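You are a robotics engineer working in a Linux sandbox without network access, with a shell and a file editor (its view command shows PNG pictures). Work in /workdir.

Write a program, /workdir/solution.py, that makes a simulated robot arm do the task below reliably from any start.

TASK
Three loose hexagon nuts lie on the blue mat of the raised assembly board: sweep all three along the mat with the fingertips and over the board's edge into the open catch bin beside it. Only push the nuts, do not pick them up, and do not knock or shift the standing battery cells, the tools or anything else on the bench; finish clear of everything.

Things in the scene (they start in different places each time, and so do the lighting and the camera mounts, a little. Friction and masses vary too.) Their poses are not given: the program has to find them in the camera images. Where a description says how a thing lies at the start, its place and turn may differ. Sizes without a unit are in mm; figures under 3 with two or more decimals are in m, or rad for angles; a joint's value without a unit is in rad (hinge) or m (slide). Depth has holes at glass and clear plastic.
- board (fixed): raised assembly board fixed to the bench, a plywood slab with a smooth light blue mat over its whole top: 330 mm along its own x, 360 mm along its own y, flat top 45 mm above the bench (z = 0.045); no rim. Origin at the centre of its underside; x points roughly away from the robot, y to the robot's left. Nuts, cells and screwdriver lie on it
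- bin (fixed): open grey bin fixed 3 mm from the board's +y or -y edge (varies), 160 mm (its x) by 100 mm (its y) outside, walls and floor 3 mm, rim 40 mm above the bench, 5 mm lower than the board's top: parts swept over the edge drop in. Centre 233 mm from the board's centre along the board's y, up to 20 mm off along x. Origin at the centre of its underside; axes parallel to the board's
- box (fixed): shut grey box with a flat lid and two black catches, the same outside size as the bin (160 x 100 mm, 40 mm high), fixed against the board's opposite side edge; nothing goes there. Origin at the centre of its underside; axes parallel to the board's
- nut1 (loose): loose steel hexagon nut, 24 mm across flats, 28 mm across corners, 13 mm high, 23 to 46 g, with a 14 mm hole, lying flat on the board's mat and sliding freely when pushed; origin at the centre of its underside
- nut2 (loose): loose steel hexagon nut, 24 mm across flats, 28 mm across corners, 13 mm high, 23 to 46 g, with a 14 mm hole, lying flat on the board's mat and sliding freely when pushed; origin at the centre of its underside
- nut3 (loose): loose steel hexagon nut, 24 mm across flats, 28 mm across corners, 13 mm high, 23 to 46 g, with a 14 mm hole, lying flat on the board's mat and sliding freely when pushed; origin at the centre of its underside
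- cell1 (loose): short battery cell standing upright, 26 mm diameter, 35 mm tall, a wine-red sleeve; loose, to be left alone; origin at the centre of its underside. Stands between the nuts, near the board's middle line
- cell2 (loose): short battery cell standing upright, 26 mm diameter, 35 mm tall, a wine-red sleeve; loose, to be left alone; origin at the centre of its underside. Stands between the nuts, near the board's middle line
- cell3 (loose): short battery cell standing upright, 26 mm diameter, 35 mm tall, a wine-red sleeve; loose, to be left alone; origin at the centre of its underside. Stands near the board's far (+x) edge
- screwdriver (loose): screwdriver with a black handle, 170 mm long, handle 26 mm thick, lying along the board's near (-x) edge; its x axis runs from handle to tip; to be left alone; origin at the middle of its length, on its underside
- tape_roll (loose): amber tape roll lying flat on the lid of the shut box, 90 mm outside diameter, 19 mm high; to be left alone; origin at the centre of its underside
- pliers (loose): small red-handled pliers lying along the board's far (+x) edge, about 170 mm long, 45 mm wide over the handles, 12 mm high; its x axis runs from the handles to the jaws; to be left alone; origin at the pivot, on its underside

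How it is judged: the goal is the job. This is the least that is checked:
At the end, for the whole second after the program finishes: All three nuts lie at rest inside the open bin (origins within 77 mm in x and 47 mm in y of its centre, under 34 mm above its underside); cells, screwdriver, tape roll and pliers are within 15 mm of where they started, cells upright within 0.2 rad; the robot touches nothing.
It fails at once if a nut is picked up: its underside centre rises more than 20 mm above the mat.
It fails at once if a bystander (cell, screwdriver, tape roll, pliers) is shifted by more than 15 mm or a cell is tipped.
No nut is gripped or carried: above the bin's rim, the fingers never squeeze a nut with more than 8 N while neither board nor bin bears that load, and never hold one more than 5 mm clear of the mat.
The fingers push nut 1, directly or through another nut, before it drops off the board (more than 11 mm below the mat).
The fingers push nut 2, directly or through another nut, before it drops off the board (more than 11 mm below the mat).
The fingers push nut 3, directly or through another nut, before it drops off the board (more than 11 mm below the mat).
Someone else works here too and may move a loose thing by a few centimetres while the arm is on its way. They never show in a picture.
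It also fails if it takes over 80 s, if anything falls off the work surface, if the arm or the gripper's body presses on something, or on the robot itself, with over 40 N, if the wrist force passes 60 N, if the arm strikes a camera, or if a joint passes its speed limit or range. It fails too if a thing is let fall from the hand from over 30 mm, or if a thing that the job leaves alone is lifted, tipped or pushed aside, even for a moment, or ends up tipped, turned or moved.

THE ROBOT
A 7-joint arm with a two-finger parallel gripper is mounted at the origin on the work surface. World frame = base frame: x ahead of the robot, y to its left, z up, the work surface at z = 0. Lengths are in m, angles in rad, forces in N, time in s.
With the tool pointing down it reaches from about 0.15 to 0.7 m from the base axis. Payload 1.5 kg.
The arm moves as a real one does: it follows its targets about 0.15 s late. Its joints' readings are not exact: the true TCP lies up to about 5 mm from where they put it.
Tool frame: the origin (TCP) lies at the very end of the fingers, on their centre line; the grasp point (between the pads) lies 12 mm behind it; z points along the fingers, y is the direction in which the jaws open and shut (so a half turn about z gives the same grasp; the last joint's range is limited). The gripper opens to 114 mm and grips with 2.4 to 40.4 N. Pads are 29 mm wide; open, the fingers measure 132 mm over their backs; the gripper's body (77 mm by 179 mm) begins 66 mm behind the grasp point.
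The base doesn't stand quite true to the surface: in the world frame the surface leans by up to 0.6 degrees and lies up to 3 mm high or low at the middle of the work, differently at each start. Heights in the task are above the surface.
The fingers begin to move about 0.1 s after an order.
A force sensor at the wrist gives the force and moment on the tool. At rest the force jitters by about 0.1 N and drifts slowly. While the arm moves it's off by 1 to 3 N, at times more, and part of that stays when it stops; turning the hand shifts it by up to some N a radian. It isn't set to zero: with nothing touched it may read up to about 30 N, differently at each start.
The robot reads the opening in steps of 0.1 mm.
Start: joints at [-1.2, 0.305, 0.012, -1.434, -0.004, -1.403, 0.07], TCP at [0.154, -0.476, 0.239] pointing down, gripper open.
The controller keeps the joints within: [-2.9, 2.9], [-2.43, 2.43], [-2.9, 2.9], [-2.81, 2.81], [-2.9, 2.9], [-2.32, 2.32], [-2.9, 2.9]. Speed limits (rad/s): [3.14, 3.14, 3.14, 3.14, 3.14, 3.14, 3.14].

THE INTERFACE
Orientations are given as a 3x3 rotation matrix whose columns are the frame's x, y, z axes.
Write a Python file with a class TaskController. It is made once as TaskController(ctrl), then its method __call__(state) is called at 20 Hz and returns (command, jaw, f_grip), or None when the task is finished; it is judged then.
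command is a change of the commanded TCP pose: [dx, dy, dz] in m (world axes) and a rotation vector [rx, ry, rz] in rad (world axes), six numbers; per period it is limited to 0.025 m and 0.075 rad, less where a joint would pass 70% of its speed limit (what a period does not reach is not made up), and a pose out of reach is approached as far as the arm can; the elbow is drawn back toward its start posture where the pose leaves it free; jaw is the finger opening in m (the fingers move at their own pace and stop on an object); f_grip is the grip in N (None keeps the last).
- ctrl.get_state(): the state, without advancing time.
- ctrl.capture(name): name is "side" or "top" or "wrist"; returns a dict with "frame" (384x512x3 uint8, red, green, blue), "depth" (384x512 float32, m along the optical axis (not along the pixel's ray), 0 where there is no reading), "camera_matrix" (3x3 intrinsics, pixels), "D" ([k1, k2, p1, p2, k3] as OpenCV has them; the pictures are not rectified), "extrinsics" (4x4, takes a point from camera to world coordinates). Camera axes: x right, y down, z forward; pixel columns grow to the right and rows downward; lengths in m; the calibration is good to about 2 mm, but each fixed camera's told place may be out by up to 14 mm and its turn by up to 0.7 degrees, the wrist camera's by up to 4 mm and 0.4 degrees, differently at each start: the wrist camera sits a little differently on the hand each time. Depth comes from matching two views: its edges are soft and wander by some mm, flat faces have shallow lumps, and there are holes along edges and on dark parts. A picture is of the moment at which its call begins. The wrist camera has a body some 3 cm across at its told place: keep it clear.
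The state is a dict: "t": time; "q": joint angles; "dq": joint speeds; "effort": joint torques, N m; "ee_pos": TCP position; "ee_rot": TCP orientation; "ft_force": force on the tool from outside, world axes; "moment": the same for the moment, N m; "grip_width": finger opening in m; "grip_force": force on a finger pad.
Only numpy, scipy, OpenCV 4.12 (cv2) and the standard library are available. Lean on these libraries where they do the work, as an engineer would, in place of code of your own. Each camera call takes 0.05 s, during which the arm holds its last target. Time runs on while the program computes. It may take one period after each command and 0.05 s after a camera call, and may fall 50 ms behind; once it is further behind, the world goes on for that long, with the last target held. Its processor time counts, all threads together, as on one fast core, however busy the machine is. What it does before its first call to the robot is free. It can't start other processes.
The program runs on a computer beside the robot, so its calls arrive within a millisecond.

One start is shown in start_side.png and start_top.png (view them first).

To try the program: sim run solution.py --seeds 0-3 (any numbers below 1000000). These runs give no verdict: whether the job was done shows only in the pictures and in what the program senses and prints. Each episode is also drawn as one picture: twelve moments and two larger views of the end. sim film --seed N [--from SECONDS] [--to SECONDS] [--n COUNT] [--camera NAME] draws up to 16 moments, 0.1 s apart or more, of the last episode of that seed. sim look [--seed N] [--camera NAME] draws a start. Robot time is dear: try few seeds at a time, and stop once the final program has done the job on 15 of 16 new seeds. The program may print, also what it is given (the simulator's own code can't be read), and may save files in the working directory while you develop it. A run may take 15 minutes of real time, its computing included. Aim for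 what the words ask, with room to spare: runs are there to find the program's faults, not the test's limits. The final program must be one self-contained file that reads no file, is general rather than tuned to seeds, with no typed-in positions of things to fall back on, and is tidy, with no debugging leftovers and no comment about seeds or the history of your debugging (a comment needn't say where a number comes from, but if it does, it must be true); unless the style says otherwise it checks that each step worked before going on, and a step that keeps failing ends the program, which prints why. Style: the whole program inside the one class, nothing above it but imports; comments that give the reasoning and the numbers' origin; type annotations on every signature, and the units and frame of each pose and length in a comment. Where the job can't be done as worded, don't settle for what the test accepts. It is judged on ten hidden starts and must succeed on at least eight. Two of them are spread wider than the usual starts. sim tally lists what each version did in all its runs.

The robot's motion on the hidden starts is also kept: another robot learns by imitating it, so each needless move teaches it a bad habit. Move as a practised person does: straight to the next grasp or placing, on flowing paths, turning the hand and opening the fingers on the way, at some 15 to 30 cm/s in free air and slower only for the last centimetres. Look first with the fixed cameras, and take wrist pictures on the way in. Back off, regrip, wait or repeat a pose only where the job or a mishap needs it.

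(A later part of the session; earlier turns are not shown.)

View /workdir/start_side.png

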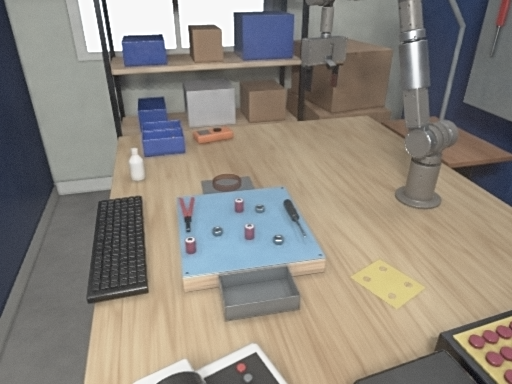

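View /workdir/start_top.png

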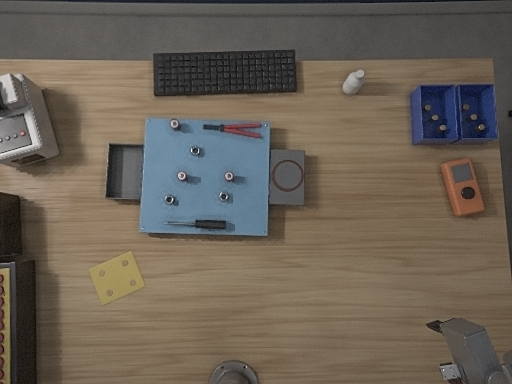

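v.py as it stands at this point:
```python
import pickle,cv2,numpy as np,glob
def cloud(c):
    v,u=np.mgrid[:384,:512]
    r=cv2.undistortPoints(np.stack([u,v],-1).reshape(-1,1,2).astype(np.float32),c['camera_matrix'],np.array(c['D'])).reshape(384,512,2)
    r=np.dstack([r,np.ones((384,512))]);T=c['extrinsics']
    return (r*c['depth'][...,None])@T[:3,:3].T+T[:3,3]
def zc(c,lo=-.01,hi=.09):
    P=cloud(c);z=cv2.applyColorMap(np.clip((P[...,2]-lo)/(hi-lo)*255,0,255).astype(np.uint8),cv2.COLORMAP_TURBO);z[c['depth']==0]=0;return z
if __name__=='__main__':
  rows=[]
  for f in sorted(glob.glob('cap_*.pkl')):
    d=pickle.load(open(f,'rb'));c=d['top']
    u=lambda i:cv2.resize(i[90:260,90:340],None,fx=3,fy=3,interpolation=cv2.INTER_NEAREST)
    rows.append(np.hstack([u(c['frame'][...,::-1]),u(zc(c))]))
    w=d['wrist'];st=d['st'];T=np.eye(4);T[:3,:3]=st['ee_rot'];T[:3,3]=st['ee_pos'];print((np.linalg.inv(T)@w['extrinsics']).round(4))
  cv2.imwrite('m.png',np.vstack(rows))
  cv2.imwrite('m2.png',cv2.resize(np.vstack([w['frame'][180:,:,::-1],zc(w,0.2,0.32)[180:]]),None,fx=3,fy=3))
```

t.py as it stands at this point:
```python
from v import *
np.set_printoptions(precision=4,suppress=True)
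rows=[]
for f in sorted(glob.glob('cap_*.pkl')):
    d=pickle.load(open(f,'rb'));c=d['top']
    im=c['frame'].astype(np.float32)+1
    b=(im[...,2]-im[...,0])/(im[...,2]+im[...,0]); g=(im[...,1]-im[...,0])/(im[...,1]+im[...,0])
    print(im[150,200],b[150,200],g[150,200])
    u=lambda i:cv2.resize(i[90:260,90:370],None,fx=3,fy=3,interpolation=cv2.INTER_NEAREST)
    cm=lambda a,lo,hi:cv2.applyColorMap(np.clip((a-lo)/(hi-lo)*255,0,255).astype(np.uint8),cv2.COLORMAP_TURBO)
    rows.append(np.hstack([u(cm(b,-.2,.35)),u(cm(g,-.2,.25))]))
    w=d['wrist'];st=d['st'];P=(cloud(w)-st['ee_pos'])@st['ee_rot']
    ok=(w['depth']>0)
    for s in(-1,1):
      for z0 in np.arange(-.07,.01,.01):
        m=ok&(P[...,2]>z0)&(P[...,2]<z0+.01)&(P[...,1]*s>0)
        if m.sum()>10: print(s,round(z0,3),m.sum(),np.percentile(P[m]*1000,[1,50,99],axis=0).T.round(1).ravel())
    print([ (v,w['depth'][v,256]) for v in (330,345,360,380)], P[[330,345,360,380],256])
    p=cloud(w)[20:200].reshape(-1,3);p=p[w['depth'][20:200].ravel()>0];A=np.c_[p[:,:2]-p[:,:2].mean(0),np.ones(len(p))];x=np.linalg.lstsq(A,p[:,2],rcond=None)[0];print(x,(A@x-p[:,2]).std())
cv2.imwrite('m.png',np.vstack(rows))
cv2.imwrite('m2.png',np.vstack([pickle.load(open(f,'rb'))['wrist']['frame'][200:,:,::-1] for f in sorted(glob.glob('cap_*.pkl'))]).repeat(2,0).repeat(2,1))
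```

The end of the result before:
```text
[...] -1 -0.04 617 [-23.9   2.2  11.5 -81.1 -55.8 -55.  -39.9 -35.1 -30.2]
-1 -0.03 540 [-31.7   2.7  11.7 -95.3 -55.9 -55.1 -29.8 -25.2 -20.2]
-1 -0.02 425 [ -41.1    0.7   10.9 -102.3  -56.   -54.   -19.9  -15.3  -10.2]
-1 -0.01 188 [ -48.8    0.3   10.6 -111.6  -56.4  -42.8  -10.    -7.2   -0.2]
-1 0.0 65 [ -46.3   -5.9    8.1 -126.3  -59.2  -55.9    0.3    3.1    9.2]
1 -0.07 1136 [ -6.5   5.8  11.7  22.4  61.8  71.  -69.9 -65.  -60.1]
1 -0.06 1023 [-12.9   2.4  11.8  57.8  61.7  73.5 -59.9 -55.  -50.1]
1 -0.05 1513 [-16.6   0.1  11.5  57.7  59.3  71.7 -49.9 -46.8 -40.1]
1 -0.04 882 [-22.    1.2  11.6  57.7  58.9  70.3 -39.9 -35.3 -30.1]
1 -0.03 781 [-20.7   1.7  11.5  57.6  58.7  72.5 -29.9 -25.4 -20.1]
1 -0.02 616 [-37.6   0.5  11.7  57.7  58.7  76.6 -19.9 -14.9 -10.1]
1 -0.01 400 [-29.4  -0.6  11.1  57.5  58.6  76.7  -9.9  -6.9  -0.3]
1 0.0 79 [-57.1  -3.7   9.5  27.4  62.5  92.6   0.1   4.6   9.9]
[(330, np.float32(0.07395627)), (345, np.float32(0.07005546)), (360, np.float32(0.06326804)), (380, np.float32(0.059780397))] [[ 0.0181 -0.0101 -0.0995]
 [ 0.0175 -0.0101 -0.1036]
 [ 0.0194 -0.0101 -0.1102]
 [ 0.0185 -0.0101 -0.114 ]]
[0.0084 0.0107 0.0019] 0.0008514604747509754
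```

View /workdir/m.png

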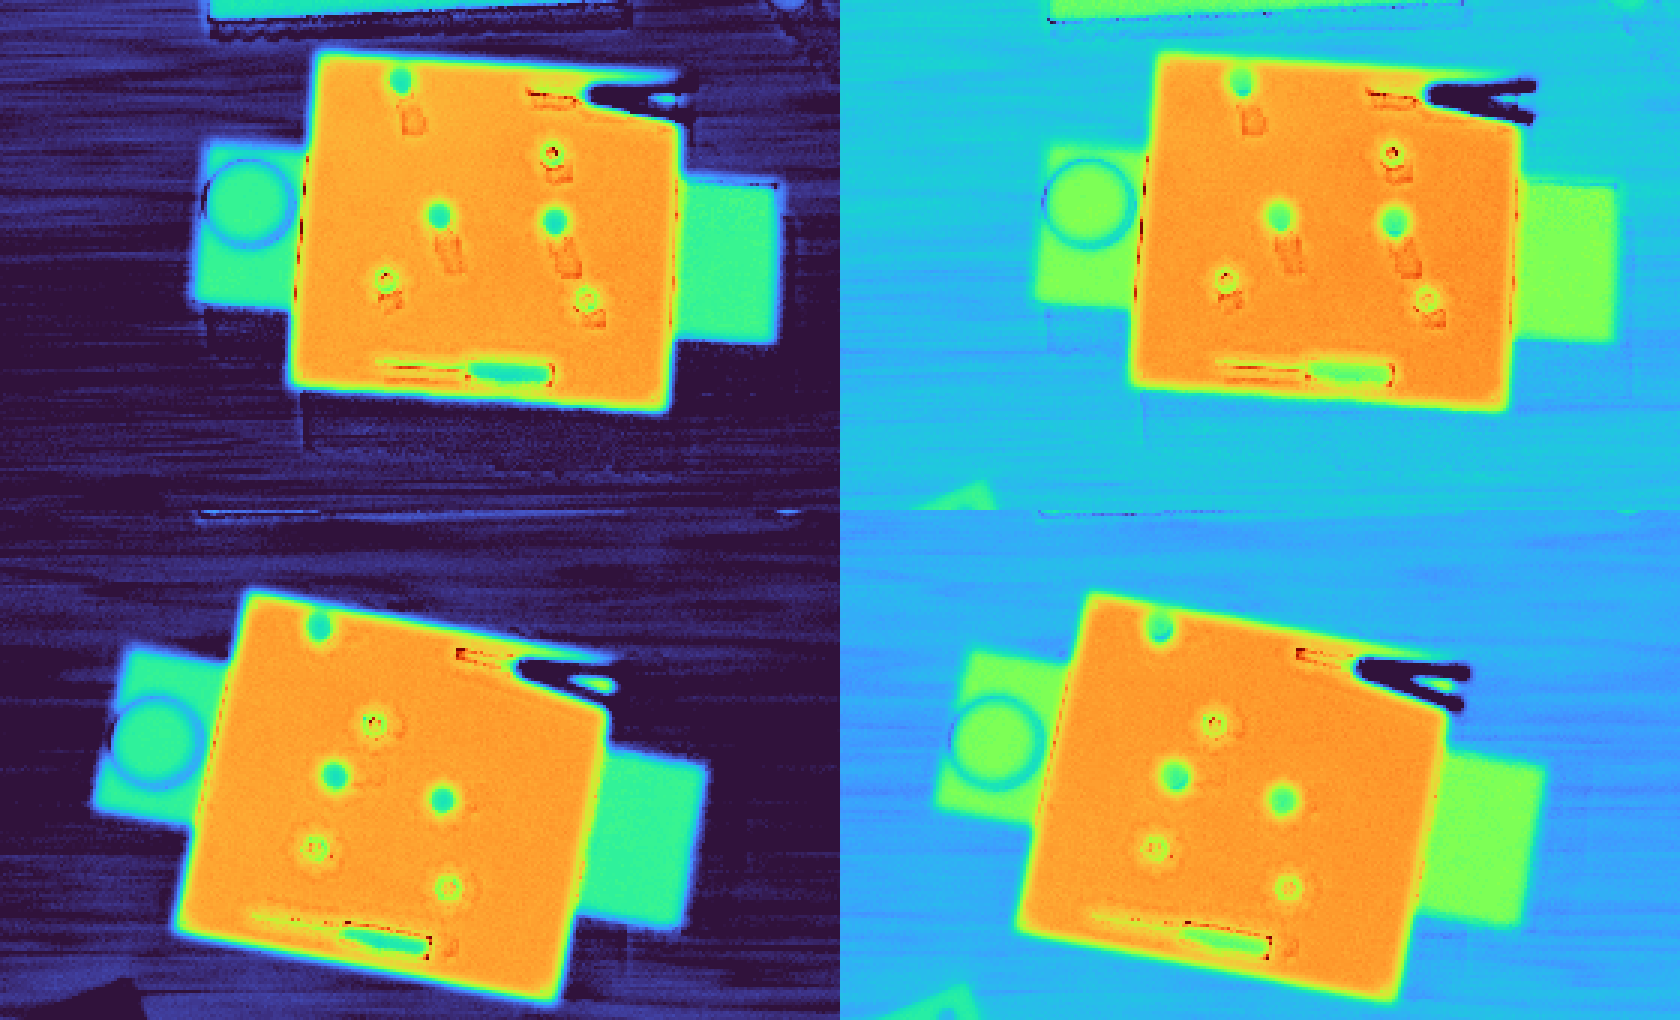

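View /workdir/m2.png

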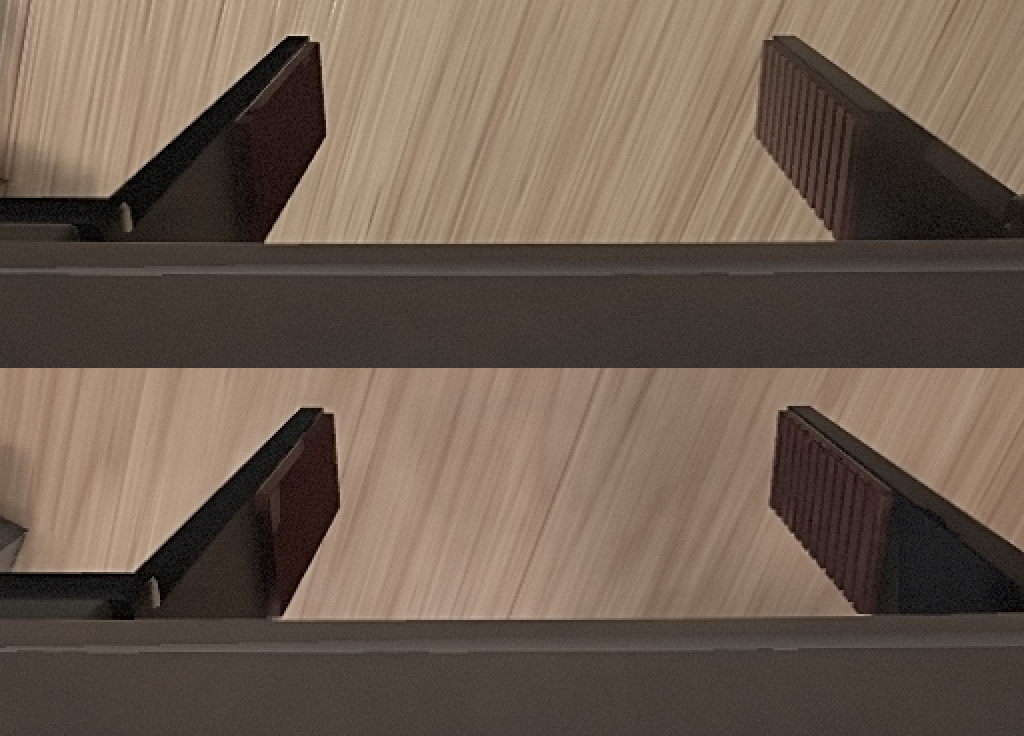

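```bash
cd /workdir; cat > ex.py <<'E'
import numpy as np, pickle, cv2
from scipy.spatial.transform import Rotation as Ro
def cloud(c):
    v,u=np.mgrid[:384,:512];K=c['camera_matrix']
    r=np.dstack([(u-K[0,2])/K[0,0],(v-K[1,2])/K[1,1],np.ones((384,512))]);T=c['extrinsics']
    return (r*c['depth'][...,None])@T[:3,:3].T+T[:3,3]
def Rm(y): return Ro.from_euler('z',y).as_matrix()@np.diag([1,-1,-1.])
class TaskController:
    def __init__(s, ctrl):
        s.c=ctrl;s.g=s.run();s.log=[];s.pics=[];s.jaw=.114
    def cap(s,n,tag=''):
        st=s.c.get_state();c=s.c.capture(n);c.update(name=n,st=st,tag=tag);s.pics.append(c);return c
    def go(s,p,yaw,T,every=0):
        p0,y0=s.p.copy(),s.y;t0=s.c.get_state()['t'];k=0
        while True:
            k+=1
            if every and k%every==0: s.cap('wrist')
            a=min(1,(s.c.get_state()['t']+.05-t0)/T);b=a*a*(3-2*a)
            d=p0+(np.array(p)-p0)*b-s.p;d*=min(1,.025/(np.linalg.norm(d)+1e-9));dy=np.clip(y0+(yaw-y0)*b-s.y,-.075,.075)
            s.p=s.p+d;s.y+=dy
            yield np.r_[d,0,0,dy]
            if a>=1 and np.linalg.norm(d)<1e-4 and abs(dy)<1e-4: break
    def wait(s,n):
        for i in range(n): yield np.zeros(6)
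    def run(s):
        c=s.cap('top');s.cap('wrist');s.cap('side')
        im=c['frame'].astype(float);P=cloud(c)
        m=((im[...,2]-im[...,0])>22)&(im[...,1]-im[...,0]>12)&(abs(P[...,2]-.045)<.03)&(c['depth']>0)
        n,l,stt,_=cv2.connectedComponentsWithStats(m.astype(np.uint8));m=l==1+stt[1:,4].argmax()
        ctr=P[m].mean(0);print(ctr)
        s.p=s.st['ee_pos'].copy();R=s.st['ee_rot'];s.y=np.arctan2(R[1,0],R[0,0])
        yield np.r_[0,0,0,Ro.from_matrix(Rm(s.y)@R.T).as_rotvec()]
        s.jaw=.012
        yield from s.go([ctr[0]-.06,ctr[1]+.12,.11],-1.57,3.0,5)
        yield from s.wait(8);s.cap('wrist','still');s.cap('top')
        yield from s.go([ctr[0]+.07,ctr[1]+.12,.11],-1.57,1.2,3)
        yield from s.go([ctr[0]+.07,ctr[1]-.19,.11],-1.57,2.2,3)
        yield from s.wait(8);s.cap('wrist','still');s.cap('top')
        yield from s.go([ctr[0]-.02,ctr[1]+.145,.11],-1.57,2.0)
        yield from s.go([ctr[0]-.02,ctr[1]+.145,.062],-1.57,.8,4)
        yield from s.wait(8);s.cap('wrist','low');f0=s.st['ft_force'][2]
        for i in range(150):
            if s.st['ft_force'][2]-f0>5:break
            s.p[2]-=.0003;yield np.array([0,0,-.0003,0,0,0])
        yield from s.wait(6);s.cap('wrist','touch');print('touch',s.st['ee_pos'],s.p,s.st['ft_force'][2]-f0)
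        yield from s.go(s.p+[0,0,.07],-1.57,.7)
        yield from s.go([.72,.12,.115],-1.57,1.6)
        yield from s.wait(8);print(s.st['ee_pos'],s.st['q'])
        pickle.dump((s.log,s.pics),open('ex_%d.pkl'%(int(abs(c['extrinsics'][0,3])*1e7)),'wb'))
    def __call__(s, st):
        s.st=st;u=next(s.g,None)
        if u is None: return None
        s.log.append((st,s.c.get_state()['t'],u,s.p.copy(),s.y));return u,s.jaw,5.
E
sim run ex.py --seeds 1-2; ls . pics
```

```text
seed 1: ran (18.57 s, 0.07 s of it while the program computed)
  peaks (forces smoothed over 0.04 s; joint_speed as a share of its limit): {'wrist_N': 8.2, 'joint_speed': 0.53}
  printed:
    [ 0.59468857 -0.02483867  0.03971178]
    touch [0.57246947 0.12040262 0.04684014] [0.57468857 0.12016133 0.0443    ] 7.723631139630838
    [0.71810314 0.1183478  0.11551155] [ 0.15630719  0.92870286  0.15132268 -0.70942222 -0.11770308 -1.5124251
      1.82954718]
seed 2: ran (18.55 s)
  peaks (forces smoothed over 0.04 s; joint_speed as a share of its limit): {'wrist_N': 7.31, 'joint_speed': 0.55}
  printed:
    [0.57029721 0.03663376 0.05467388]
    touch [0.54729453 0.17959983 0.0483364 ] [0.55029721 0.18163376 0.044     ] 6.882996317790052
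    [0.71693784 0.11883859 0.11733558] [ 0.16137796  0.9271314   0.14541021 -0.7082463  -0.11734427 -1.51677796
      1.82922257]
seed 1 drawn, picture: /workdir/pics/film_4_1.png
seed 2 drawn, picture: /workdir/pics/film_4_2.png
2 run
.:
cap.py
cap_3893049.pkl
cap_4068952.pkl
ex.py
ex_3893049.pkl
ex_3955806.pkl
m.png
m2.png
pics
start_side.png
start_top.png
t.py
v.py

pics:
film_4_1.png
film_4_2.png
look_1.png
look_10.png
look_2.png
look_3.png
look_4.png
look_5.png
look_6.png
look_7.png
look_8.png
look_9.png
```

```bash
cd /workdir; cat > t.py <<'E'
from v import *
np.set_printoptions(precision=4,suppress=True,linewidth=200)
log,pics=pickle.load(open('ex_3955806.pkl','rb'))
for st,t,u,p,y in log[:75]+log[-105:-55]:
    R=st['ee_rot'];print(round(st['t'],2),round(t,2),p,st['ee_pos'],round(y,3),round(np.arctan2(R[1,0],R[0,0]),3),R[:2,2],round(st['grip_width'],4),(st['ft_force']-log[0][0]['ft_force']).round(1),st['dq'][0].round(2))
w=[c for c in pics if c['name']=='wrist'];print(len(w))
sel=[w[i] for i in (5,7,9,11,16,21,25,-2)]
t=[np.vstack([c['frame'][...,::-1],zc(c,.0,.09)]) for c in sel]
cv2.imwrite('m.png',np.vstack([np.hstack(t[:4]),np.hstack(t[4:])]))
E
python3 t.py
```

View /workdir/m.png

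View /workdir/pics/film_4_2.png

```text
0.0 0.15 [ 0.1569 -0.4738  0.2365] [ 0.1569 -0.4738  0.2365] -1.253 -1.253 [0.0044 0.004 ] 0.1142 [0. 0. 0.] 0.01
0.2 0.2 [ 0.1572 -0.4732  0.2364] [ 0.1571 -0.4737  0.2365] -1.254 -1.253 [0.0044 0.0039] 0.1142 [-0.2 -0.1 -0.2] 0.0
0.25 0.25 [ 0.1581 -0.4717  0.2361] [ 0.1569 -0.4737  0.2366] -1.254 -1.253 [0.0033 0.0034] 0.1142 [ 0.2 -0.3  0.2] 0.02
0.3 0.3 [ 0.1595 -0.4692  0.2356] [ 0.1566 -0.4741  0.2371] -1.256 -1.254 [0.0014 0.0011] 0.1141 [-0.3 -0.1 -0.3] 0.02
0.35 0.35 [ 0.1614 -0.4657  0.2349] [ 0.1566 -0.4744  0.2377] -1.257 -1.255 [ 0.0006 -0.0017] 0.1116 [-0.2 -0.6 -0.2] 0.03
0.4 0.45 [ 0.1668 -0.4561  0.2329] [ 0.1566 -0.4737  0.2378] -1.262 -1.257 [-0.0004 -0.003 ] 0.107 [-0.3 -0.2 -0.4] 0.04
0.5 0.5 [ 0.1702 -0.45    0.2317] [ 0.1567 -0.4701  0.2374] -1.265 -1.262 [-0.0024 -0.0028] 0.0963 [ 0.  -0.3  0.2] 0.05
0.55 0.55 [ 0.1741 -0.4431  0.2303] [ 0.1571 -0.4681  0.2366] -1.269 -1.267 [-0.0039 -0.006 ] 0.0906 [-0.2 -1.4  0.6] 0.16
0.6 0.6 [ 0.1784 -0.4355  0.2288] [ 0.1589 -0.4625  0.2357] -1.273 -1.271 [-0.0049 -0.0036] 0.085 [-1.5  0.1  0. ] 0.2
0.65 0.65 [ 0.1831 -0.4271  0.2271] [ 0.1626 -0.4561  0.2346] -1.277 -1.274 [-0.0051 -0.0021] 0.0794 [-1.5  1.1  0.3] 0.23
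0.7 0.75 [ 0.1937 -0.4082  0.2233] [ 0.1679 -0.4495  0.2333] -1.286 -1.274 [-0.0033 -0.0026] 0.0737 [2.1 0.5 0.7] 0.31
0.8 0.8 [ 0.1995 -0.3978  0.2212] [ 0.1772 -0.4345  0.231 ] -1.292 -1.276 [-0.0037  0.0006] 0.0624 [1.1 0.6 2.8] 0.24
0.85 0.85 [ 0.2056 -0.3868  0.219 ] [ 0.18   -0.4283  0.2292] -1.297 -1.281 [-0.0048 -0.0028] 0.0568 [-0.2 -0.6  0.3] 0.2
0.9 0.9 [ 0.2121 -0.3753  0.2167] [ 0.1828 -0.4206  0.2275] -1.303 -1.295 [-0.0061 -0.0068] 0.0511 [ 0.1 -3.3  1.2] 0.38
0.95 0.95 [ 0.2189 -0.3632  0.2143] [ 0.1871 -0.4088  0.2255] -1.309 -1.306 [-0.0083 -0.0021] 0.0454 [-1.6 -1.1  0.6] 0.41
1.0 1.05 [ 0.2309 -0.3417  0.21  ] [ 0.1941 -0.3967  0.2232] -1.322 -1.311 [-0.008   0.0006] 0.0398 [-0.5  0.8  1.5] 0.43
1.1 1.1 [ 0.2408 -0.3242  0.2065] [ 0.2115 -0.374   0.2193] -1.329 -1.307 [-0.0026  0.0019] 0.0286 [3.5 1.5 1.5] 0.36
1.15 1.15 [ 0.2485 -0.3103  0.2037] [ 0.2157 -0.3665  0.2171] -1.336 -1.309 [-0.0048 -0.0052] 0.0229 [-1.7 -2.3  2.3] 0.28
1.2 1.2 [ 0.2565 -0.2961  0.2008] [ 0.2194 -0.3558  0.2146] -1.343 -1.336 [-0.0068 -0.0079] 0.0172 [-3.2 -2.3 -0.2] 0.51
1.25 1.25 [ 0.2646 -0.2817  0.1979] [ 0.2249 -0.3401  0.2119] -1.35 -1.332 [-0.0134 -0.0028] 0.0138 [-3.  -1.2 -1. ] 0.56
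1.3 1.35 [ 0.2766 -0.2602  0.1936] [ 0.2365 -0.3244  0.2087] -1.365 -1.348 [-0.0078 -0.0012] 0.0126 [-0.3 -3.7 -1.1] 0.57
1.4 1.4 [ 0.2887 -0.2387  0.1893] [ 0.2565 -0.2964  0.2036] -1.373 -1.338 [-0.0007 -0.0021] 0.012 [ 3.3 -0.  -2.3] 0.43
1.45 1.45 [ 0.2985 -0.2212  0.1858] [ 0.2606 -0.2875  0.2014] -1.38 -1.356 [-0.0012 -0.0051] 0.012 [ 1.2  0.5 -1.5] 0.5
1.5 1.5 [ 0.3072 -0.2057  0.1827] [ 0.2631 -0.2765  0.1986] -1.388 -1.377 [-0.0138 -0.0116] 0.012 [-2.9 -6.3 -0.9] 0.61
1.55 1.55 [ 0.316  -0.19    0.1796] [ 0.2745 -0.2564  0.1948] -1.396 -1.381 [-0.0081 -0.0009] 0.012 [ 0.8  1.9 -2.5] 0.69
1.6 1.65 [ 0.328  -0.1686  0.1752] [ 0.2867 -0.238   0.1915] -1.412 -1.381 [-0.0076 -0.0024] 0.012 [-0.   1.1 -0.7] 0.78
1.7 1.7 [ 0.34   -0.1471  0.1709] [ 0.3061 -0.2074  0.1858] -1.42 -1.389 [-0.0015 -0.0033] 0.012 [ 1.1  0.1 -1.1] 0.46
1.75 1.75 [ 0.3512 -0.1271  0.1669] [ 0.3106 -0.1965  0.1832] -1.428 -1.402 [-0.0039 -0.0032] 0.012 [-0.1 -1.2 -0.6] 0.26
1.8 1.8 [ 0.36   -0.1114  0.1638] [ 0.3153 -0.1855  0.1803] -1.435 -1.423 [-0.013 -0.01 ] 0.012 [-3.2 -2.5 -1. ] 0.65
1.85 1.85 [ 0.3687 -0.0959  0.1607] [ 0.3268 -0.167   0.1775] -1.443 -1.43 [-0.0068 -0.0069] 0.012 [ 0.  -1.6 -0.7] 0.72
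1.9 1.95 [ 0.3808 -0.0744  0.1564] [ 0.3393 -0.1471  0.1743] -1.459 -1.433 [-0.0023 -0.0073] 0.012 [-1.9 -3.5  3.2] 0.62
2.0 2.0 [ 0.3928 -0.0529  0.152 ] [ 0.3585 -0.1131  0.1689] -1.466 -1.437 [ 0.003  -0.0039] 0.012 [-1.9  2.6 -0.5] 0.48
2.05 2.05 [ 0.4026 -0.0355  0.1485] [ 0.3626 -0.1032  0.1663] -1.474 -1.449 [-0.0024 -0.006 ] 0.012 [ 0.3 -1.4  0.7] 0.35
2.1 2.1 [ 0.4107 -0.021   0.1456] [ 0.3679 -0.0926  0.1622] -1.481 -1.466 [-0.01   -0.0125] 0.012 [-0.4 -2.2 -2. ] 0.67
2.15 2.15 [ 0.4187 -0.0068  0.1428] [ 0.3778 -0.0745  0.1581] -1.488 -1.478 [-0.0089 -0.0078] 0.012 [-0.8 -2.2 -0.8] 0.7
2.2 2.25 [0.4307 0.0147 0.1385] [ 0.3884 -0.0552  0.1545] -1.502 -1.478 [-0.0071 -0.0069] 0.012 [-0.4  1.  -1.9] 0.8
2.3 2.3 [0.4413 0.0335 0.1347] [ 0.4056 -0.0228  0.1491] -1.508 -1.482 [-0.0029 -0.003 ] 0.012 [ 1.8  1.  -0. ] 0.47
2.35 2.35 [0.4483 0.0461 0.1322] [ 0.4095 -0.0142  0.1468] -1.514 -1.492 [-0.0104 -0.0068] 0.012 [-0.8  0.8  0.4] 0.37
2.4 2.4 [0.4551 0.0581 0.1298] [ 0.4174 -0.0046  0.1436] -1.521 -1.51 [-0.0115 -0.0119] 0.012 [-3.1 -1.8 -0.3] 0.61
2.45 2.45 [0.4616 0.0697 0.1274] [0.4277 0.0107 0.1409] -1.526 -1.513 [-0.0065 -0.0104] 0.012 [-1.2 -2.6  0.2] 0.61
2.5 2.55 [0.4735 0.0911 0.1232] [0.4369 0.0278 0.138 ] -1.537 -1.525 [-0.0029 -0.0069] 0.012 [ 0.8 -2.   0.1] 0.72
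2.6 2.6 [0.479  0.1008 0.1212] [0.4495 0.0571 0.1334] -1.542 -1.518 [-0.0029 -0.0013] 0.012 [0.5 2.1 0.4] 0.43
2.65 2.65 [0.4841 0.1099 0.1194] [0.4533 0.0636 0.1315] -1.547 -1.528 [-0.0098 -0.0077] 0.012 [-2.3 -0.3 -0. ] 0.46
2.7 2.7 [0.4888 0.1183 0.1177] [0.4611 0.0719 0.1288] -1.551 -1.543 [-0.0079 -0.0082] 0.012 [-1.1 -1.2 -1.1] 0.45
2.75 2.75 [0.4931 0.126  0.1161] [0.4688 0.083  0.1267] -1.555 -1.552 [-0.0038 -0.0087] 0.012 [ 0.  -0.7 -1.9] 0.47
2.8 2.85 [0.5004 0.139  0.1135] [0.4751 0.0961 0.1247] -1.561 -1.555 [-0.0015 -0.0052] 0.012 [-0.3 -1.6 -2.6] 0.53
2.9 2.9 [0.5033 0.1442 0.1125] [0.4829 0.1191 0.1214] -1.564 -1.552 [-0.0021  0.0013] 0.012 [-1.3  3.8 -0.9] 0.32
2.95 2.95 [0.5058 0.1486 0.1116] [0.4855 0.1238 0.1203] -1.566 -1.555 [-0.0063 -0.0042] 0.012 [-0.7 -0.9  0.9] 0.33
3.0 3.0 [0.5077 0.1521 0.1109] [0.4894 0.1277 0.1186] -1.568 -1.563 [-0.0082 -0.0077] 0.012 [ 0.1 -2.1  0.3] 0.25
3.05 3.05 [0.5091 0.1546 0.1104] [0.4941 0.133  0.1172] -1.569 -1.571 [-0.0061 -0.0058] 0.012 [-0.1 -2.1  0.2] 0.25
3.1 3.15 [0.5103 0.1566 0.11  ] [0.4991 0.1385 0.1161] -1.57 -1.575 [-0.0013 -0.004 ] 0.012 [ 1.3  0.  -0.9] 0.26
3.2 3.2 [0.5103 0.1566 0.11  ] [0.5028 0.1489 0.1143] -1.57 -1.573 [-0.0029 -0.003 ] 0.012 [-0.6 -0.9  0.3] 0.23
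3.25 3.25 [0.5103 0.1566 0.11  ] [0.5035 0.1536 0.1138] -1.57 -1.569 [-0.0042 -0.0013] 0.012 [-1.2 -0.  -0. ] 0.14
3.3 3.3 [0.5103 0.1566 0.11  ] [0.5046 0.1567 0.1133] -1.57 -1.566 [-0.0036  0.0001] 0.012 [0.1 0.3 0.1] 0.13
3.35 3.35 [0.5103 0.1566 0.11  ] [0.5055 0.1566 0.113 ] -1.57 -1.567 [-0.004  -0.0017] 0.012 [ 0.2 -0.7  0.6] 0.1
3.4 3.4 [0.5103 0.1566 0.11  ] [0.5062 0.1552 0.1126] -1.57 -1.572 [-0.0043 -0.003 ] 0.012 [-0.2 -0.1  0.3] 0.09
3.45 3.45 [0.5103 0.1566 0.11  ] [0.5069 0.1527 0.1124] -1.57 -1.577 [-0.0046 -0.0055] 0.012 [-0.3 -0.7  0.2] 0.04
3.5 3.5 [0.5103 0.1566 0.11  ] [0.5074 0.1513 0.1122] -1.57 -1.581 [-0.0056 -0.0048] 0.012 [-0.4 -0.3  0.3] 0.04
3.55 3.55 [0.5103 0.1566 0.11  ] [0.5079 0.1501 0.1121] -1.57 -1.583 [-0.0053 -0.006 ] 0.012 [ 0.4 -1.5  0.1] 0.09
3.6 3.6 [0.5103 0.1566 0.11  ] [0.5076 0.1511 0.1121] -1.57 -1.582 [-0.0061 -0.0044] 0.012 [-0.4 -0.6  0.4] 0.11
3.65 3.75 [0.511  0.1566 0.11  ] [0.5074 0.1523 0.112 ] -1.57 -1.58 [-0.0061 -0.0038] 0.012 [-0.1 -1.2  0. ] 0.12
3.8 3.8 [0.5129 0.1566 0.11  ] [0.5066 0.1564 0.112 ] -1.57 -1.572 [-0.006  -0.0018] 0.012 [-0.3  0.4  0.7] 0.05
3.85 3.9 [0.5199 0.1566 0.11  ] [0.5067 0.1571 0.1121] -1.57 -1.571 [-0.0059 -0.0013] 0.012 [-0.7 -0.1  0.6] 0.05
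3.95 3.95 [0.5249 0.1566 0.11  ] [0.5086 0.1565 0.1121] -1.57 -1.572 [-0.0047 -0.0014] 0.012 [0.1 0.1 0.2] 0.03
4.0 4.0 [0.5306 0.1566 0.11  ] [0.5098 0.1552 0.1123] -1.57 -1.573 [-0.0082 -0.0038] 0.012 [0.1 0.6 0.1] 0.02
4.05 4.1 [0.544  0.1566 0.11  ] [0.5128 0.1541 0.1121] -1.57 -1.574 [-0.0103 -0.0048] 0.012 [ 0.8 -1.1 -1.4] 0.02
4.15 4.15 [0.5514 0.1566 0.11  ] [0.5239 0.1539 0.112 ] -1.57 -1.577 [-0.0028 -0.0009] 0.012 [-1.2 -0.1 -0. ] -0.0
4.2 4.2 [0.5592 0.1566 0.11  ] [0.5282 0.1535 0.1123] -1.57 -1.577 [-0.0067 -0.003 ] 0.012 [-0.7 -0.2  0.7] 0.03
4.25 4.3 [0.5753 0.1566 0.11  ] [0.534  0.154  0.1121] -1.57 -1.575 [-0.0094 -0.0037] 0.012 [-0.4 -0.2  0.1] 0.01
4.35 4.35 [0.5834 0.1566 0.11  ] [0.55   0.1561 0.112 ] -1.57 -1.575 [-0.0014  0.0007] 0.012 [ 0.2  0.1 -0.8] 0.0
4.4 4.4 [0.5914 0.1566 0.11  ] [0.554  0.155  0.1123] -1.57 -1.574 [-0.0113 -0.0037] 0.012 [-4.6 -1.8  0.6] 0.0
4.45 4.5 [0.6066 0.1566 0.11  ] [0.5639 0.1552 0.112 ] -1.57 -1.572 [-0.0074 -0.0027] 0.012 [-0.3  0.7 -0.2] 0.01
4.55 4.55 [0.6136 0.1566 0.11  ] [0.581  0.1552 0.1119] -1.57 -1.574 [-0.0027 -0.0006] 0.012 [-0.4  0.1 -0.6] -0.02
4.6 4.6 [0.62   0.1566 0.11  ] [0.5856 0.154  0.1121] -1.57 -1.573 [-0.0113 -0.0048] 0.012 [-2.6 -1.7  1.2] 0.0
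4.65 4.7 [0.6307 0.1566 0.11  ] [0.5955 0.1552 0.1118] -1.57 -1.572 [-0.0063 -0.0023] 0.012 [-0.3 -1.3  1.3] 0.0
11.95 11.95 [0.5503 0.1816 0.0566] [0.5473 0.1797 0.0598] -1.57 -1.574 [-0.0052 -0.0023] 0.012 [-0.1 -0.5  0.8] 0.01
12.0 12.0 [0.5503 0.1816 0.0563] [0.5473 0.1797 0.0595] -1.57 -1.574 [-0.0052 -0.0024] 0.012 [-0.1 -0.6  0.5] 0.01
12.05 12.05 [0.5503 0.1816 0.056 ] [0.5473 0.1797 0.0592] -1.57 -1.574 [-0.0053 -0.0024] 0.012 [-0.  -0.6  0.3] 0.01
12.1 12.1 [0.5503 0.1816 0.0557] [0.5473 0.1797 0.0589] -1.57 -1.574 [-0.0053 -0.0024] 0.012 [-0.  -0.4 -0. ] 0.01
12.15 12.15 [0.5503 0.1816 0.0554] [0.5473 0.1797 0.0586] -1.57 -1.574 [-0.0053 -0.0024] 0.012 [ 0.  -0.2  0.1] 0.01
12.2 12.2 [0.5503 0.1816 0.0551] [0.5473 0.1797 0.0583] -1.57 -1.574 [-0.0053 -0.0024] 0.012 [-0.  -0.6  0.2] 0.01
12.25 12.25 [0.5503 0.1816 0.0548] [0.5473 0.1797 0.058 ] -1.57 -1.574 [-0.0054 -0.0024] 0.012 [ 0.2 -0.6  0. ] 0.01
12.3 12.3 [0.5503 0.1816 0.0545] [0.5473 0.1797 0.0577] -1.57 -1.574 [-0.0054 -0.0024] 0.012 [-0.1 -0.5  0.2] 0.01
12.35 12.35 [0.5503 0.1816 0.0542] [0.5473 0.1797 0.0574] -1.57 -1.574 [-0.0054 -0.0024] 0.012 [ 0.  -0.5  0.2] 0.01
12.4 12.4 [0.5503 0.1816 0.0539] [0.5473 0.1797 0.0571] -1.57 -1.574 [-0.0054 -0.0024] 0.012 [-0.1 -0.3  0.4] 0.01
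12.45 12.45 [0.5503 0.1816 0.0536] [0.5473 0.1797 0.0568] -1.57 -1.574 [-0.0054 -0.0024] 0.012 [-0.  -0.6  0.1] 0.01
12.5 12.5 [0.5503 0.1816 0.0533] [0.5473 0.1797 0.0565] -1.57 -1.574 [-0.0054 -0.0024] 0.012 [-0.1 -1.  -0. ] 0.01
12.55 12.55 [0.5503 0.1816 0.053 ] [0.5473 0.1797 0.0562] -1.57 -1.574 [-0.0054 -0.0024] 0.012 [-0.1 -0.9 -0.1] 0.01
12.6 12.6 [0.5503 0.1816 0.0527] [0.5472 0.1797 0.0559] -1.57 -1.574 [-0.0054 -0.0024] 0.012 [-0.4 -0.8 -0.1] 0.01
12.65 12.65 [0.5503 0.1816 0.0524] [0.5473 0.1797 0.0556] -1.57 -1.574 [-0.0054 -0.0024] 0.012 [-0.2 -0.7  0.3] 0.01
12.7 12.7 [0.5503 0.1816 0.0521] [0.5473 0.1797 0.0553] -1.57 -1.574 [-0.0054 -0.0024] 0.012 [-0.1 -0.9  0.5] 0.01
12.75 12.75 [0.5503 0.1816 0.0518] [0.5473 0.1797 0.055 ] -1.57 -1.574 [-0.0054 -0.0024] 0.012 [ 0.1 -0.4  0.3] 0.01
12.8 12.8 [0.5503 0.1816 0.0515] [0.5473 0.1797 0.0547] -1.57 -1.574 [-0.0054 -0.0024] 0.012 [-0.1 -0.2  0.2] 0.01
12.85 12.85 [0.5503 0.1816 0.0512] [0.5473 0.1797 0.0544] -1.57 -1.574 [-0.0054 -0.0024] 0.012 [-0.3 -0.1  0.4] 0.01
12.9 12.9 [0.5503 0.1816 0.0509] [0.5473 0.1797 0.0541] -1.57 -1.574 [-0.0054 -0.0024] 0.012 [-0.4 -0.3  0.1] 0.01
12.95 12.95 [0.5503 0.1816 0.0506] [0.5473 0.1797 0.0538] -1.57 -1.574 [-0.0054 -0.0024] 0.012 [-0.1 -0.9  0.3] 0.01
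13.0 13.0 [0.5503 0.1816 0.0503] [0.5473 0.1797 0.0535] -1.57 -1.574 [-0.0054 -0.0024] 0.012 [-0.2 -0.6  0.1] 0.01
13.05 13.05 [0.5503 0.1816 0.05  ] [0.5473 0.1796 0.0532] -1.57 -1.574 [-0.0054 -0.0024] 0.012 [-0.1 -0.2  0.2] 0.01
13.1 13.1 [0.5503 0.1816 0.0497] [0.5472 0.1797 0.0529] -1.57 -1.574 [-0.0054 -0.0024] 0.012 [-0.  -0.3  0.2] 0.01
13.15 13.15 [0.5503 0.1816 0.0494] [0.5473 0.1797 0.0526] -1.57 -1.574 [-0.0054 -0.0024] 0.012 [ 0.1 -0.5  0.3] 0.0
13.2 13.2 [0.5503 0.1816 0.0491] [0.5473 0.1797 0.0523] -1.57 -1.574 [-0.0054 -0.0024] 0.012 [-0.1 -0.6  0. ] 0.01
13.25 13.25 [0.5503 0.1816 0.0488] [0.5472 0.1797 0.052 ] -1.57 -1.574 [-0.0054 -0.0024] 0.012 [-0.4 -0.1  0.4] 0.0
13.3 13.3 [0.5503 0.1816 0.0485] [0.5472 0.1797 0.0517] -1.57 -1.574 [-0.0054 -0.0024] 0.012 [-0.5 -0.1  0.3] 0.01
13.35 13.35 [0.5503 0.1816 0.0482] [0.5473 0.1797 0.0514] -1.57 -1.574 [-0.0054 -0.0024] 0.012 [-0.2 -0.5 -0.3] 0.01
13.4 13.4 [0.5503 0.1816 0.0479] [0.5473 0.1797 0.0511] -1.57 -1.574 [-0.0054 -0.0024] 0.012 [-0.1 -0.6  0.2] 0.01
13.45 13.45 [0.5503 0.1816 0.0476] [0.5473 0.1797 0.0508] -1.57 -1.574 [-0.0054 -0.0024] 0.012 [-0.5 -0.6  0.1] 0.0
13.5 13.5 [0.5503 0.1816 0.0473] [0.5472 0.1797 0.0505] -1.57 -1.574 [-0.0054 -0.0024] 0.012 [-0.2 -0.6  0.1] 0.01
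13.55 13.55 [0.5503 0.1816 0.047 ] [0.5472 0.1797 0.0502] -1.57 -1.574 [-0.0054 -0.0024] 0.012 [-0.4 -0.4 -0. ] 0.0
13.6 13.6 [0.5503 0.1816 0.0467] [0.5472 0.1797 0.0499] -1.57 -1.574 [-0.0054 -0.0024] 0.012 [-0.6 -0.8  0.1] 0.01
13.65 13.65 [0.5503 0.1816 0.0464] [0.5473 0.1797 0.0496] -1.57 -1.574 [-0.0054 -0.0024] 0.012 [-0.1 -0.6  0.4] 0.0
13.7 13.7 [0.5503 0.1816 0.0461] [0.5472 0.1797 0.0493] -1.57 -1.574 [-0.0054 -0.0024] 0.012 [-0.2 -0.7 -0. ] 0.0
13.75 13.75 [0.5503 0.1816 0.0458] [0.5473 0.1797 0.049 ] -1.57 -1.574 [-0.0054 -0.0024] 0.012 [-0.1 -0.5 -0.1] 0.0
13.8 13.8 [0.5503 0.1816 0.0455] [0.5472 0.1797 0.0487] -1.57 -1.574 [-0.0054 -0.0024] 0.012 [-0.2 -0.6  0.1] 0.0
13.85 13.85 [0.5503 0.1816 0.0452] [0.5473 0.1797 0.0485] -1.57 -1.574 [-0.0054 -0.0025] 0.012 [-0.3 -0.7  1.4] 0.0
13.9 13.9 [0.5503 0.1816 0.0449] [0.5473 0.1796 0.0484] -1.57 -1.574 [-0.0054 -0.0025] 0.012 [-0.  -0.3  1.8] 0.01
13.95 13.95 [0.5503 0.1816 0.0446] [0.5473 0.1796 0.0484] -1.57 -1.573 [-0.0054 -0.0026] 0.012 [-0.4 -0.3  2.9] 0.0
14.0 14.0 [0.5503 0.1816 0.0443] [0.5473 0.1796 0.0484] -1.57 -1.572 [-0.0054 -0.0027] 0.012 [-0.5 -0.6  3.3] 0.0
14.05 14.05 [0.5503 0.1816 0.044 ] [0.5473 0.1796 0.0484] -1.57 -1.57 [-0.0054 -0.0028] 0.012 [-0.3 -0.3  4.4] 0.0
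14.1 14.1 [0.5503 0.1816 0.044 ] [0.5473 0.1796 0.0484] -1.57 -1.569 [-0.0054 -0.0028] 0.012 [-0.4 -0.4  5.7] 0.01
14.15 14.15 [0.5503 0.1816 0.044 ] [0.5473 0.1796 0.0483] -1.57 -1.569 [-0.0054 -0.0029] 0.012 [-0.7 -0.3  6.8] 0.01
14.2 14.2 [0.5503 0.1816 0.044 ] [0.5473 0.1796 0.0483] -1.57 -1.569 [-0.0054 -0.0029] 0.012 [-1.  -0.4  7. ] 0.01
14.25 14.25 [0.5503 0.1816 0.044 ] [0.5473 0.1796 0.0483] -1.57 -1.569 [-0.0053 -0.0029] 0.012 [-0.9 -0.3  7. ] 0.0
14.3 14.3 [0.5503 0.1816 0.044 ] [0.5473 0.1796 0.0483] -1.57 -1.569 [-0.0052 -0.0029] 0.012 [-0.9 -0.2  7.1] 0.0
14.35 14.35 [0.5503 0.1816 0.044 ] [0.5473 0.1796 0.0483] -1.57 -1.57 [-0.0052 -0.0028] 0.012 [-1.2 -0.3  7.2] 0.0
14.4 14.45 [0.5503 0.1816 0.045 ] [0.5473 0.1796 0.0483] -1.57 -1.57 [-0.0052 -0.0028] 0.012 [-1.  -0.4  7.1] 0.0
35
```

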